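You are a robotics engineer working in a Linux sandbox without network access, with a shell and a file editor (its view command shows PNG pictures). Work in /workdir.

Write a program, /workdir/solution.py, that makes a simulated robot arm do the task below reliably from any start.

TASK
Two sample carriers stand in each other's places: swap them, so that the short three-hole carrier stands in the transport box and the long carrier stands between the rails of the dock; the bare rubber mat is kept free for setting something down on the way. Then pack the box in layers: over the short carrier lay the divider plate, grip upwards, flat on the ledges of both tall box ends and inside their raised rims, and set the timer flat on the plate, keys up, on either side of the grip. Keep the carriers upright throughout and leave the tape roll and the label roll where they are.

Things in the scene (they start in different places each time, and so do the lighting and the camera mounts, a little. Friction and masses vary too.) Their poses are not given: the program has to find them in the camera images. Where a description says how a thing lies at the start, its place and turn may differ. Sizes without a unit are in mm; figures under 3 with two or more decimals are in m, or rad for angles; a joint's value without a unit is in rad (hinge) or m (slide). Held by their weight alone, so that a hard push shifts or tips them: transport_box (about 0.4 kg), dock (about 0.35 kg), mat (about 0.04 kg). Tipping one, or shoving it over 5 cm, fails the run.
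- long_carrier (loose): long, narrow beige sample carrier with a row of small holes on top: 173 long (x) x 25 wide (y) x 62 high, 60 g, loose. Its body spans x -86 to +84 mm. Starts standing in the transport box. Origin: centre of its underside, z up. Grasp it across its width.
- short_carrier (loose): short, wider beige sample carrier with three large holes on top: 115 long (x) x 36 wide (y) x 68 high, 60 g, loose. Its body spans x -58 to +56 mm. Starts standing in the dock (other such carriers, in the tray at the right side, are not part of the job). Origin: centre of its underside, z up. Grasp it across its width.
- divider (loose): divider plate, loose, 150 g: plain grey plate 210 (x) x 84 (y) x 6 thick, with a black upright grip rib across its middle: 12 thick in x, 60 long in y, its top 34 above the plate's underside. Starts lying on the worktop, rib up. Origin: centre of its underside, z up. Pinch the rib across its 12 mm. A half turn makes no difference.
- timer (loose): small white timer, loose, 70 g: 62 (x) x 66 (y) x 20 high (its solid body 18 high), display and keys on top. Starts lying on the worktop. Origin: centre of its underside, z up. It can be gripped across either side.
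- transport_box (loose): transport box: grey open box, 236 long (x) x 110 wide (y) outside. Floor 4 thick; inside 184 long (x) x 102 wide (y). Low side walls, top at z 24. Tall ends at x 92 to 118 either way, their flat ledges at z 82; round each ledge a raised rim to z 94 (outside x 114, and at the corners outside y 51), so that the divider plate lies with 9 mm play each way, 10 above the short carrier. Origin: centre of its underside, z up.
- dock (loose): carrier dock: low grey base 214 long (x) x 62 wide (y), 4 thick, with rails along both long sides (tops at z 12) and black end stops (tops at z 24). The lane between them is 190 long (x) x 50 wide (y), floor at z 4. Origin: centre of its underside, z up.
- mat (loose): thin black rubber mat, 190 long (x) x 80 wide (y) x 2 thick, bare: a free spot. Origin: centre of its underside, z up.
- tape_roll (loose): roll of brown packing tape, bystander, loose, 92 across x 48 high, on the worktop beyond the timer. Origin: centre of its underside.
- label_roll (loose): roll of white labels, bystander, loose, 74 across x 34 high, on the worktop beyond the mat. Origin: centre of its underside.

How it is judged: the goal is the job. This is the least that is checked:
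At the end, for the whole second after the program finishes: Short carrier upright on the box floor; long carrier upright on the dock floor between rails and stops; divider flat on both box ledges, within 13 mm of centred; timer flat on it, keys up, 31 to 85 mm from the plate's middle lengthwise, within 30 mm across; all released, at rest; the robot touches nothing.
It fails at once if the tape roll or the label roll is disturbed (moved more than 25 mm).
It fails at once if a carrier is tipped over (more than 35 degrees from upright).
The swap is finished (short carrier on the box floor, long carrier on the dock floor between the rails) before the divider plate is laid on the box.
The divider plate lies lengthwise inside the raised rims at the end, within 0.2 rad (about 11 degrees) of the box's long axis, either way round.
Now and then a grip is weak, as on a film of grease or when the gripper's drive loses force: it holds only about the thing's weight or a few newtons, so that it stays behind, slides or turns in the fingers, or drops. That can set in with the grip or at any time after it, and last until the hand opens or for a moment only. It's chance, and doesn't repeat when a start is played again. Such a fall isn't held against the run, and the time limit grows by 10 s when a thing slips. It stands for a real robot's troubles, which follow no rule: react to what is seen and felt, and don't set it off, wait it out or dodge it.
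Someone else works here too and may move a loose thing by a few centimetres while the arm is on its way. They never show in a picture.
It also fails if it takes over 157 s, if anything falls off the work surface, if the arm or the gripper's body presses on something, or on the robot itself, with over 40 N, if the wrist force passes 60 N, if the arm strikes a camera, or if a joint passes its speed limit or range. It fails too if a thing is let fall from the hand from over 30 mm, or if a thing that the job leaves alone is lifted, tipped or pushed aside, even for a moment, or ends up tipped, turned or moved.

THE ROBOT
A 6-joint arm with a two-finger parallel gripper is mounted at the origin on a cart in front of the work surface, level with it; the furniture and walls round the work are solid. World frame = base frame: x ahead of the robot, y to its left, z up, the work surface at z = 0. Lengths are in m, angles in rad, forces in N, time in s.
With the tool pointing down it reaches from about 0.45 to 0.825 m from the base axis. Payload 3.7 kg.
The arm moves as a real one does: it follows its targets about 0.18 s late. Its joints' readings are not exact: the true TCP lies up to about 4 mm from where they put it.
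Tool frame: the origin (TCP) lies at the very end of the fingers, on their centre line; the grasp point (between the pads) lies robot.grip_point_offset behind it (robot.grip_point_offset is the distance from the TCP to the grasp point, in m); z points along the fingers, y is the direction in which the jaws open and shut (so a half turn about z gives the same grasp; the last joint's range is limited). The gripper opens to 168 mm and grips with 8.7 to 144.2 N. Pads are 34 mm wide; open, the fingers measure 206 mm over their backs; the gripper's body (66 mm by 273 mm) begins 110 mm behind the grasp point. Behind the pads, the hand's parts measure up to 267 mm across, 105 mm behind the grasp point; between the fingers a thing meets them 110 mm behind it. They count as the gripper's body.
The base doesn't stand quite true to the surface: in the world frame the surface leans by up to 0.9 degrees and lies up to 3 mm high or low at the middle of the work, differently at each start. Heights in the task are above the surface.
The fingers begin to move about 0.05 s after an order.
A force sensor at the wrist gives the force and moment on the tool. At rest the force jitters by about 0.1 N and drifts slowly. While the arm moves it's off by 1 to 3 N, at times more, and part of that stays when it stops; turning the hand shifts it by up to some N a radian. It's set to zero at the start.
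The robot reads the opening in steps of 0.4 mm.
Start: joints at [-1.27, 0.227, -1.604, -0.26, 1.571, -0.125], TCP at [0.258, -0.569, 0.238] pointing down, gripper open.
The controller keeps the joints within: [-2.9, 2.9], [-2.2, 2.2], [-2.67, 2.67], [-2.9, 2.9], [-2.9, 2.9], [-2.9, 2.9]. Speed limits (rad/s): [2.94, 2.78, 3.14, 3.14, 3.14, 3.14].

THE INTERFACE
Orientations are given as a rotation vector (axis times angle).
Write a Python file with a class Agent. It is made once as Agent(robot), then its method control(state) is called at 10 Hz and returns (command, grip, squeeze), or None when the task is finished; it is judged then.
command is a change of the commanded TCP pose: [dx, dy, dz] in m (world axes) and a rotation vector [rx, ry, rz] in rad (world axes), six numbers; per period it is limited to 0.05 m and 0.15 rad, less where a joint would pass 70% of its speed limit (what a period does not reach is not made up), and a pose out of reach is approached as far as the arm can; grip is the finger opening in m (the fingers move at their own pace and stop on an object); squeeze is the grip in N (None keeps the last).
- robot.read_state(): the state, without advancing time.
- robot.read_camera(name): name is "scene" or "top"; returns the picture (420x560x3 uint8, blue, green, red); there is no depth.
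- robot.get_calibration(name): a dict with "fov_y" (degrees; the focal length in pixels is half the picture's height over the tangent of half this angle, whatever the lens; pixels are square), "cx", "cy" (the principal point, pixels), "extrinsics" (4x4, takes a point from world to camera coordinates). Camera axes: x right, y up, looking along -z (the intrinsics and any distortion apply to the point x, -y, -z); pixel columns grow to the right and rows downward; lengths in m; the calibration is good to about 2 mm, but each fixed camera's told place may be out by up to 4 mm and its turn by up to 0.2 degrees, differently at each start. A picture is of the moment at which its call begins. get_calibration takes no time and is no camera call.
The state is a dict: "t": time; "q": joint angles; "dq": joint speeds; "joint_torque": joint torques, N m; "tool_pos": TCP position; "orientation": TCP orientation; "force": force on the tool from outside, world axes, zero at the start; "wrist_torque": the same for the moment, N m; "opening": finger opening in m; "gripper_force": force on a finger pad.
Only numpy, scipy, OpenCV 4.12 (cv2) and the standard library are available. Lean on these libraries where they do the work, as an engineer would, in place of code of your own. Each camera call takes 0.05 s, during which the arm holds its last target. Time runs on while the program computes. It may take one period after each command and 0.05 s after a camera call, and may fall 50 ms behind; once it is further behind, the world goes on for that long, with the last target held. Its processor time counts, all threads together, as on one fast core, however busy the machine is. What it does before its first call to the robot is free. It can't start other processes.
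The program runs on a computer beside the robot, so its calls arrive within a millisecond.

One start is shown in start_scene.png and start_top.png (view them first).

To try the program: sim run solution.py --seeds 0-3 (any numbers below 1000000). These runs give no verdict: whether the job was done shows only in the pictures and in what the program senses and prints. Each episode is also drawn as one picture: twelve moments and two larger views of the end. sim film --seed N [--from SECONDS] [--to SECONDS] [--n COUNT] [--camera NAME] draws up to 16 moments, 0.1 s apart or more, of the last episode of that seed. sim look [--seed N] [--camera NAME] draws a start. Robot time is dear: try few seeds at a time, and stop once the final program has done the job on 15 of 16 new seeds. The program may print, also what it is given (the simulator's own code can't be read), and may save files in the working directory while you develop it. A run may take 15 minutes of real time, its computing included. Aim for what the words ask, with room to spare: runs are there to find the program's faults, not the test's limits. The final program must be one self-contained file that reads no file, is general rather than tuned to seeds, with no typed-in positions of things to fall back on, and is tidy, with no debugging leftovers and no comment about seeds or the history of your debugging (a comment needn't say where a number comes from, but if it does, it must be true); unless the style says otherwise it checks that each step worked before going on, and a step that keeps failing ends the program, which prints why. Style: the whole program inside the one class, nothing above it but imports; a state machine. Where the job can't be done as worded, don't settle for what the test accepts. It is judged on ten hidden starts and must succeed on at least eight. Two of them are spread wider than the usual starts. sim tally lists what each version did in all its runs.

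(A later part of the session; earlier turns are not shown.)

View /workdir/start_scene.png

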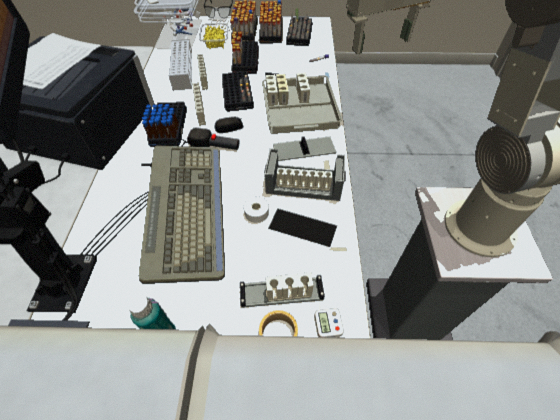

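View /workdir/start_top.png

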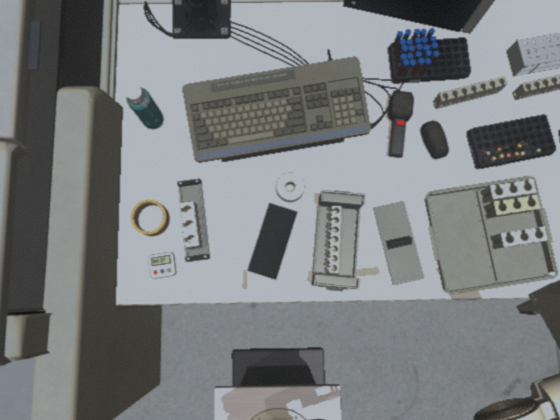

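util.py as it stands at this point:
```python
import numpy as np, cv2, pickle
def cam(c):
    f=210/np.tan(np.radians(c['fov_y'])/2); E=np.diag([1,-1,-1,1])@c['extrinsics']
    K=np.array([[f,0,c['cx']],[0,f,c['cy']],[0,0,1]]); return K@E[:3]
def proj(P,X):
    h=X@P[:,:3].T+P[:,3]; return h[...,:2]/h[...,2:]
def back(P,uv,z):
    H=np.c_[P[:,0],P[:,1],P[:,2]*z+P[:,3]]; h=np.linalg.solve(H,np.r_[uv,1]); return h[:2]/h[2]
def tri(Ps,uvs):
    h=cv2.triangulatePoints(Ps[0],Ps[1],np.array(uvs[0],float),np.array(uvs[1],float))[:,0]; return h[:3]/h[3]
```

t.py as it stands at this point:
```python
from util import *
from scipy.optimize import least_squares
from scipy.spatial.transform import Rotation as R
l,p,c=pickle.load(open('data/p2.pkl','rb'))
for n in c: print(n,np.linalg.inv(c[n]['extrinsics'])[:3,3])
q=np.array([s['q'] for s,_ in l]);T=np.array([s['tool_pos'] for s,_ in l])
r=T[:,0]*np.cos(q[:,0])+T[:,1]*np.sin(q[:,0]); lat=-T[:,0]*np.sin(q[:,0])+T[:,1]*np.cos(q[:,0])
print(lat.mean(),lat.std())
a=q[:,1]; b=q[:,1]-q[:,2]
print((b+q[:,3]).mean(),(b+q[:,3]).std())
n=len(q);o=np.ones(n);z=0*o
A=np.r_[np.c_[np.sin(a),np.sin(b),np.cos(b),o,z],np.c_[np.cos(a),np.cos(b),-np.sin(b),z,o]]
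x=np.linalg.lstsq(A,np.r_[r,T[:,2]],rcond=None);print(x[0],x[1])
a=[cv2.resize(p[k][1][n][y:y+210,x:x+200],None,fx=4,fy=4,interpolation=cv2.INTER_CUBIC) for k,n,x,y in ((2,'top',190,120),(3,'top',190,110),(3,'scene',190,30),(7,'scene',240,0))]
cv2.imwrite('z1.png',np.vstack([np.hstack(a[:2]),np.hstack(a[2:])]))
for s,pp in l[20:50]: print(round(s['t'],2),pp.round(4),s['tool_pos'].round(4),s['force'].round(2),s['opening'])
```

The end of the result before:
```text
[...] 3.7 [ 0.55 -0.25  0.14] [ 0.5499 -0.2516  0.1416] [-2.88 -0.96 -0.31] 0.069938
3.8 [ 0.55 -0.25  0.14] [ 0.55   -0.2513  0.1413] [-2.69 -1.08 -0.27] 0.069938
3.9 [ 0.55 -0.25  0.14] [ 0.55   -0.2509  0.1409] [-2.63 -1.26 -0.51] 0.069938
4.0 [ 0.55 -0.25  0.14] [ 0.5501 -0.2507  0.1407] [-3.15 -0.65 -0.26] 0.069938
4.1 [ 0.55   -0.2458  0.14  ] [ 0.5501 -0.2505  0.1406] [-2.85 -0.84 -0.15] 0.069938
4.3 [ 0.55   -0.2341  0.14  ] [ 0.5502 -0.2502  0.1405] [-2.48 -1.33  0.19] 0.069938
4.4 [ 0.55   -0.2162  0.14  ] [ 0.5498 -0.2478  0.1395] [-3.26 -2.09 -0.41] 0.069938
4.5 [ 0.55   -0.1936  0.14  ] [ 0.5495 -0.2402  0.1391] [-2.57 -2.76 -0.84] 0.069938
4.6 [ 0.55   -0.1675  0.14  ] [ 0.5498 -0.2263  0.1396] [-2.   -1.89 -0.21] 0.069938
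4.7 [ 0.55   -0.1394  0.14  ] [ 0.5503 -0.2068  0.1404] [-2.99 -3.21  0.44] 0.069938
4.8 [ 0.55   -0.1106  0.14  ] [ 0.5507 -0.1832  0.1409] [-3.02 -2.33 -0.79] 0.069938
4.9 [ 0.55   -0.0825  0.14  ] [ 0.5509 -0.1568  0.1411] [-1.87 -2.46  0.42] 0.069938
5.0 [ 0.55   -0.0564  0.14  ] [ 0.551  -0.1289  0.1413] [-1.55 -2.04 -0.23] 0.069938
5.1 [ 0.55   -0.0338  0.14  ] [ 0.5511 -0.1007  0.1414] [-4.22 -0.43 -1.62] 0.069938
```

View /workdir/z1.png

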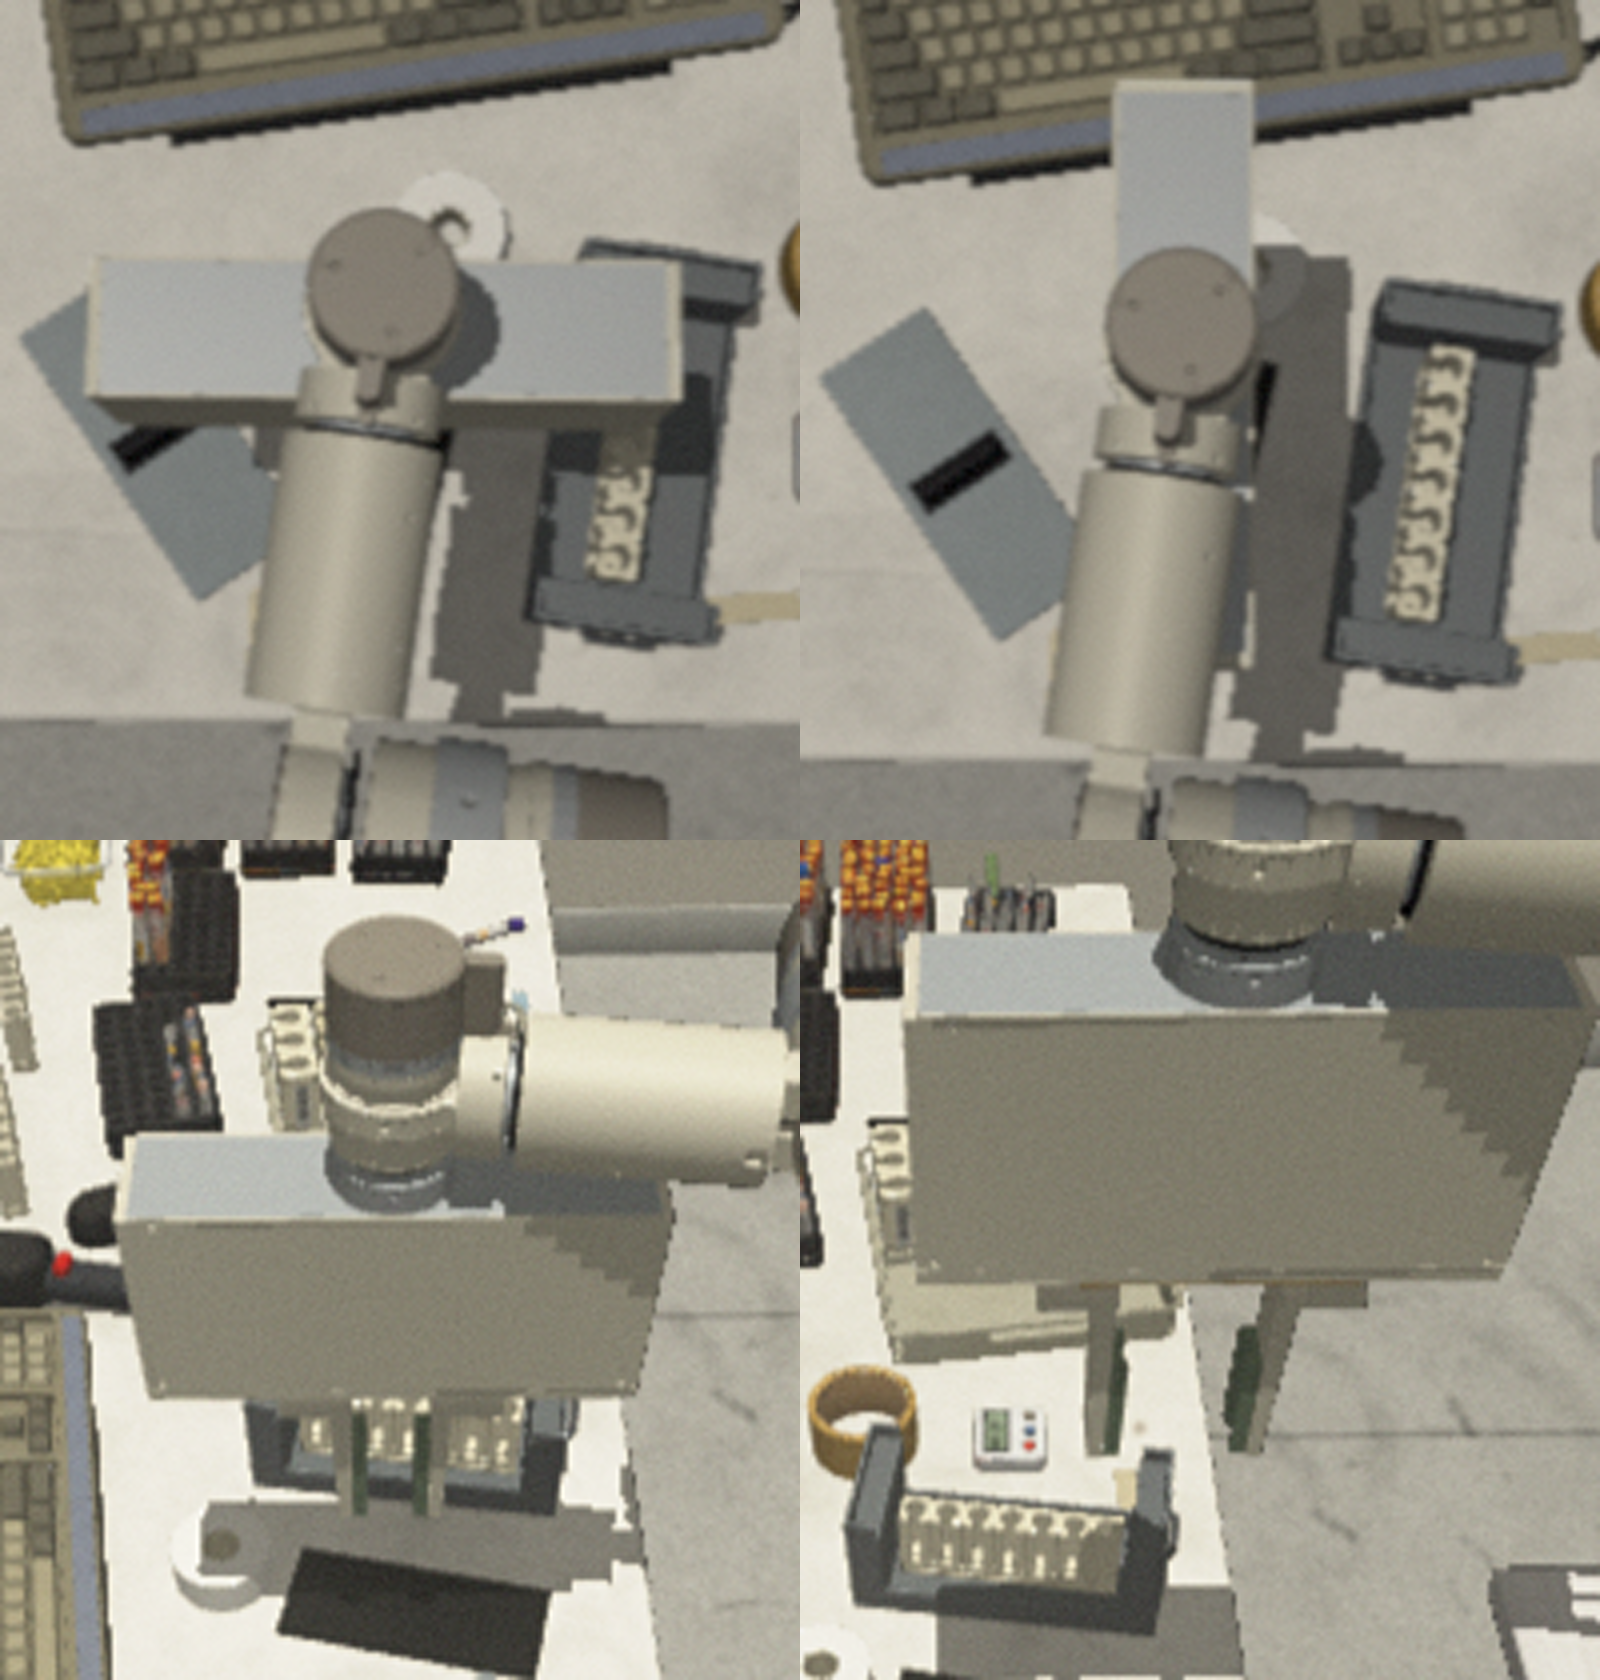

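```bash
cd /workdir; sim look --seed 1 --camera nonsense; cat > t.py <<'E'
from util import *
D=[pickle.load(open(f'data/start{i}.pkl','rb')) for i in range(16)]
for d in D: print([np.linalg.inv(d[n][1]['extrinsics'])[:3,3].round(3) for n in d])
a=[]
for i in (1,10):
    im=np.mean(D[i]['top'][0],0)[:, :200]; im=(255*(im/255)**.6).astype('u1')
    im=cv2.resize(im,None,fx=3,fy=3,interpolation=cv2.INTER_CUBIC); P=cam(D[i]['top'][1])
    for y in (.3,.35,.4,.45,.5):
        for x in (.4,.5,.6,.7):
            u=proj(P,np.array([x,y,0]))*3+1; cv2.circle(im,tuple(u.astype(int)),2,(0,0,255),-1)
    a.append(im)
a.append(np.vstack([cv2.resize(D[i]['scene'][0][0],(840,630)) for i in (1,10)]))
cv2.imwrite('z1.png',np.hstack(a))
l,p,c=pickle.load(open('data/p2.pkl','rb'))
Ps=[cam(c[n]) for n in ('top','scene')]
f=lambda u,v,x,y:((u+.5)/4-.5+x,(v+.5)/4-.5+y)
print(tri(Ps,[f(1115-800,82,190,110),f(118,1215-840,190,30)]),tri(Ps,[f(1253-800,80,190,110),f(128,1137-840,190,30)]))
E
python3 t.py
```

View /workdir/z1.png

```text
[array([0.401, 0.003, 1.341]), array([0.558, 0.565, 0.859])]
[array([0.42 , 0.004, 1.337]), array([0.583, 0.591, 0.855])]
[array([ 0.384, -0.018,  1.36 ]), array([0.551, 0.561, 0.867])]
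[array([ 0.383, -0.01 ,  1.352]), array([0.549, 0.578, 0.865])]
[array([0.417, 0.005, 1.337]), array([0.577, 0.595, 0.877])]
[array([ 0.379, -0.015,  1.361]), array([0.564, 0.588, 0.86 ])]
[array([ 0.402, -0.021,  1.366]), array([0.584, 0.596, 0.881])]
[array([ 0.396, -0.003,  1.331]), array([0.538, 0.567, 0.857])]
[array([0.385, 0.011, 1.353]), array([0.546, 0.592, 0.872])]
[array([0.389, 0.003, 1.359]), array([0.564, 0.608, 0.849])]
[array([ 0.405, -0.008,  1.368]), array([0.553, 0.587, 0.856])]
[array([0.373, 0.007, 1.328]), array([0.54 , 0.6  , 0.868])]
[array([0.371, 0.004, 1.364]), array([0.566, 0.592, 0.865])]
[array([ 0.414, -0.018,  1.342]), array([0.57 , 0.585, 0.857])]
[array([0.37 , 0.004, 1.33 ]), array([0.558, 0.591, 0.847])]
[array([ 0.378, -0.029,  1.327]), array([0.537, 0.575, 0.854])]
[0.6854623  0.03338104 0.4080879 ] [ 0.68770097 -0.0313254   0.40386837]
refused: cameras: scene, top
```

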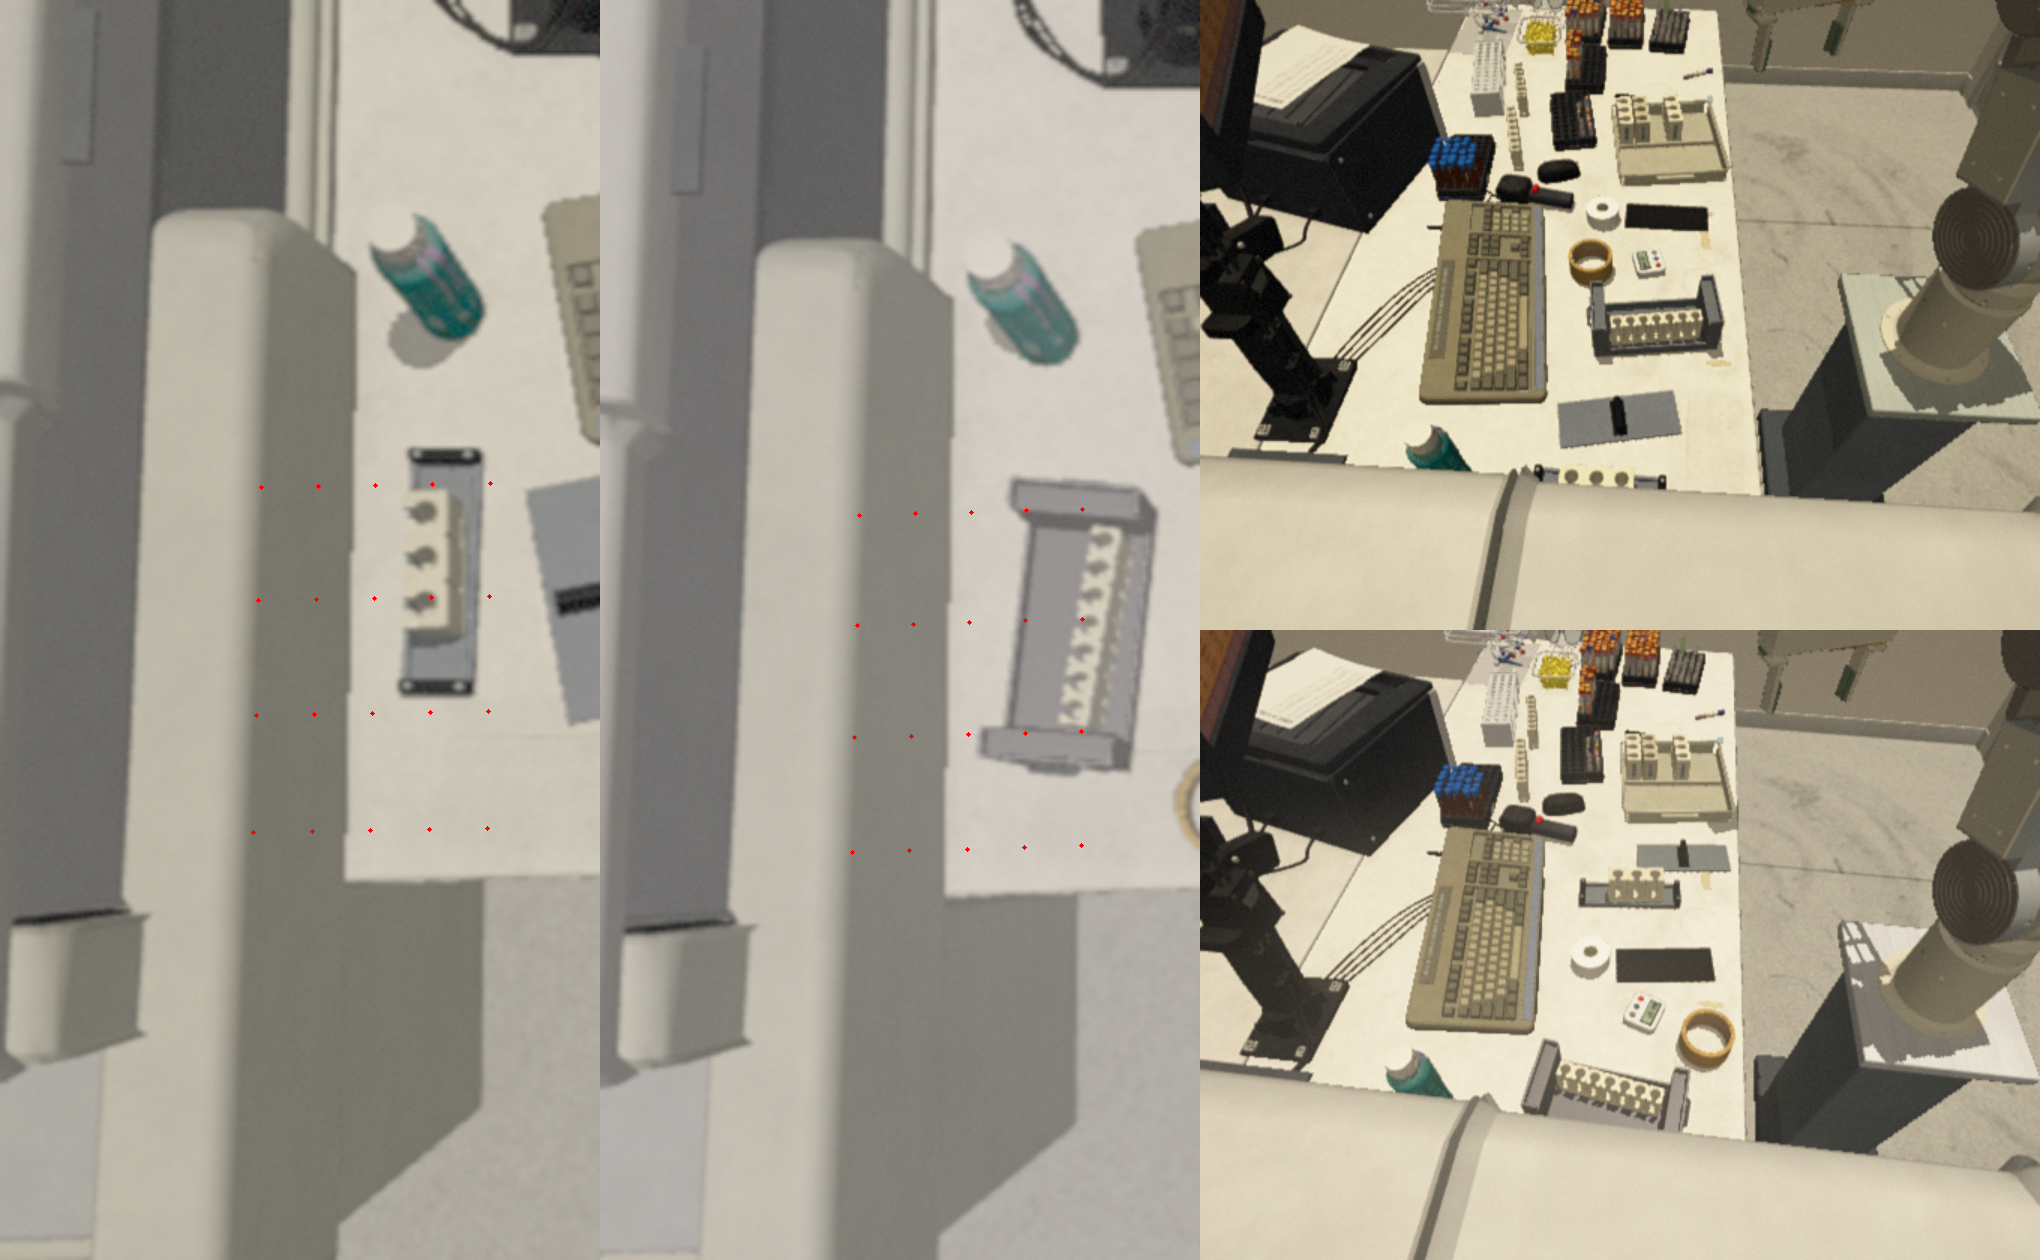

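```bash
cd /workdir; cat > probe3.py <<'E'
import numpy as np, cv2, pickle
from scipy.spatial.transform import Rotation as R
class Agent:
    def __init__(s, robot):
        s.r=robot; s.g=s.run()
    def go(s,p,yaw,grip,v=0.04):
        p=np.array(p);Rg=R.from_euler('z',yaw)*R.from_rotvec([np.pi,0,0])
        p0,R0=s.p,s.R; rv=(Rg*R0.inv()).as_rotvec()
        n=int(max(np.linalg.norm(p-p0)/v,np.linalg.norm(rv)/.08,1)*1.5)+1
        for i in range(1,n+1):
            u=i/n;u=u*u*(3-2*u)
            pn=p0+(p-p0)*u; Rn=R.from_rotvec(rv*u)*R0
            c=np.r_[pn-s.p,(Rn*s.R.inv()).as_rotvec()]; s.p,s.R=pn,Rn
            yield c,grip,20
        for i in range(5): yield np.zeros(6),grip,20
    def feel(s,d,n):
        f0=s.st['force'].copy(); d=np.array(d); h=[]
        for i in range(n):
            s.p=s.p+d
            yield np.r_[d,0,0,0],.02,20
            h.append((s.p.round(4),s.st['tool_pos'].round(4),(s.st['force']-f0).round(1)))
            if np.linalg.norm(s.st['force']-f0)>5: break
        for i in range(4):
            e=-2*d*(i==0); s.p=s.p+e
            yield np.r_[e,0,0,0],.02,20
            h.append((s.p.round(4),s.st['tool_pos'].round(4),(s.st['force']-f0).round(1)))
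        print('feel')
        for x in h[-8:]: print(*x)
    def run(s):
        s.p=s.st['tool_pos'].copy(); s.R=R.from_rotvec(s.st['orientation'])
        yield from s.go((.5,-.3,.2),0,.02); yield from s.go((.55,.26,.2),0,.02)
        for z in (.04,.065,.1,.15):
            yield from s.go((.55,.26,z),0,.02)
            yield from s.feel((0,.002,0),65)
            yield from s.go((.55,.26,z),0,.02)
        yield from s.go((.55,.26,.02),0,.02)
        yield from s.feel((0,0,-.0015),30)
    def control(s,st):
        s.st=st; return next(s.g,None)
E
sim run probe3.py --seeds 12
```

```text
seed 12: stopped at 18.29 s: the arm or the gripper's body pressed on something with over 40 N (gripper body/arm wrist3 on analyser_l_c8) (18.29 s)
  peaks (forces smoothed over 0.04 s; joint_speed as a share of its limit): {'wrist_N': 44.12, 'joint_speed': 0.3}
  printed:
    feel
    [0.55 0.27 0.04] [0.5501 0.2663 0.0409] [0.3 0.4 0.5]
    [0.55  0.272 0.04 ] [0.5501 0.2683 0.0409] [-0.4  0.   0.6]
    [0.55  0.274 0.04 ] [0.5501 0.2703 0.0409] [-0.5 -0.2  0.4]
    [0.55  0.276 0.04 ] [0.5508 0.2702 0.0409] [ -2.4 -20.9   5.9]
    [0.55  0.272 0.04 ] [0.5514 0.2698 0.0408] [ -7.6 -38.7  10.2]
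    [0.55  0.272 0.04 ] [0.5513 0.2699 0.0407] [ -3.2 -18.4   1.8]
    [0.55  0.272 0.04 ] [0.551  0.27   0.0405] [  0.6 -12.5   2.1]
    [0.55  0.272 0.04 ] [0.5509 0.27   0.0405] [  1.7 -10.1   1.4]
    feel
    [0.55  0.27  0.065] [0.5501 0.2661 0.0658] [ 0.1 -0.  -0.6]
    [0.55  0.272 0.065] [0.5501 0.2682 0.0658] [-0.1  0.1 -0.4]
    [0.55  0.274 0.065] [0.5501 0.2702 0.0659] [-0.3 -0.4 -0.4]
    [0.55  0.276 0.065] [0.5507 0.2705 0.0659] [ -2.9 -21.1   5.1]
    [0.55  0.272 0.065] [0.5513 0.2701 0.0658] [ -6.  -31.1   7.1]
    [0.55  0.272 0.065] [0.5512 0.2702 0.0657] [ -2.8 -17.1   0.7]
    [0.55  0.272 0.065] [0.5509 0.2703 0.0655] [  1.2 -11.2   0. ]
    [0.55  0.272 0.065] [0.5508 0.2703 0.0654] [ 3.  -8.9 -0.6]
    feel
    [0.55 0.27 0.1 ] [0.5502 0.2661 0.1008] [ 0.6 -0.1 -0.2]
    [0.55  0.272 0.1  ] [0.5501 0.2682 0.1008] [-0.1 -0.4 -0.3]
    [0.55  0.274 0.1  ] [0.5501 0.2702 0.1009] [ 0.5 -0.2 -0. ]
    [0.55  0.276 0.1  ] [0.5506 0.2709 0.1009] [ -2.4 -15.9   4.1]
    [0.55  0.272 0.1  ] [0.5512 0.2704 0.1008] [ -4.  -23.5   5.4]
    [0.55  0.272 0.1  ] [0.5512 0.2704 0.1007] [ -2.9 -13.7   1.1]
    [0.55  0.272 0.1  ] [0.5509 0.2705 0.1005] [ 2.  -6.7 -0.7]
    [0.55  0.272 0.1  ] [0.5507 0.2706 0.1004] [ 1.8 -6.1 -0.7]
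seed 12 drawn, picture: /workdir/pics/film_35_12.png
1 run
```

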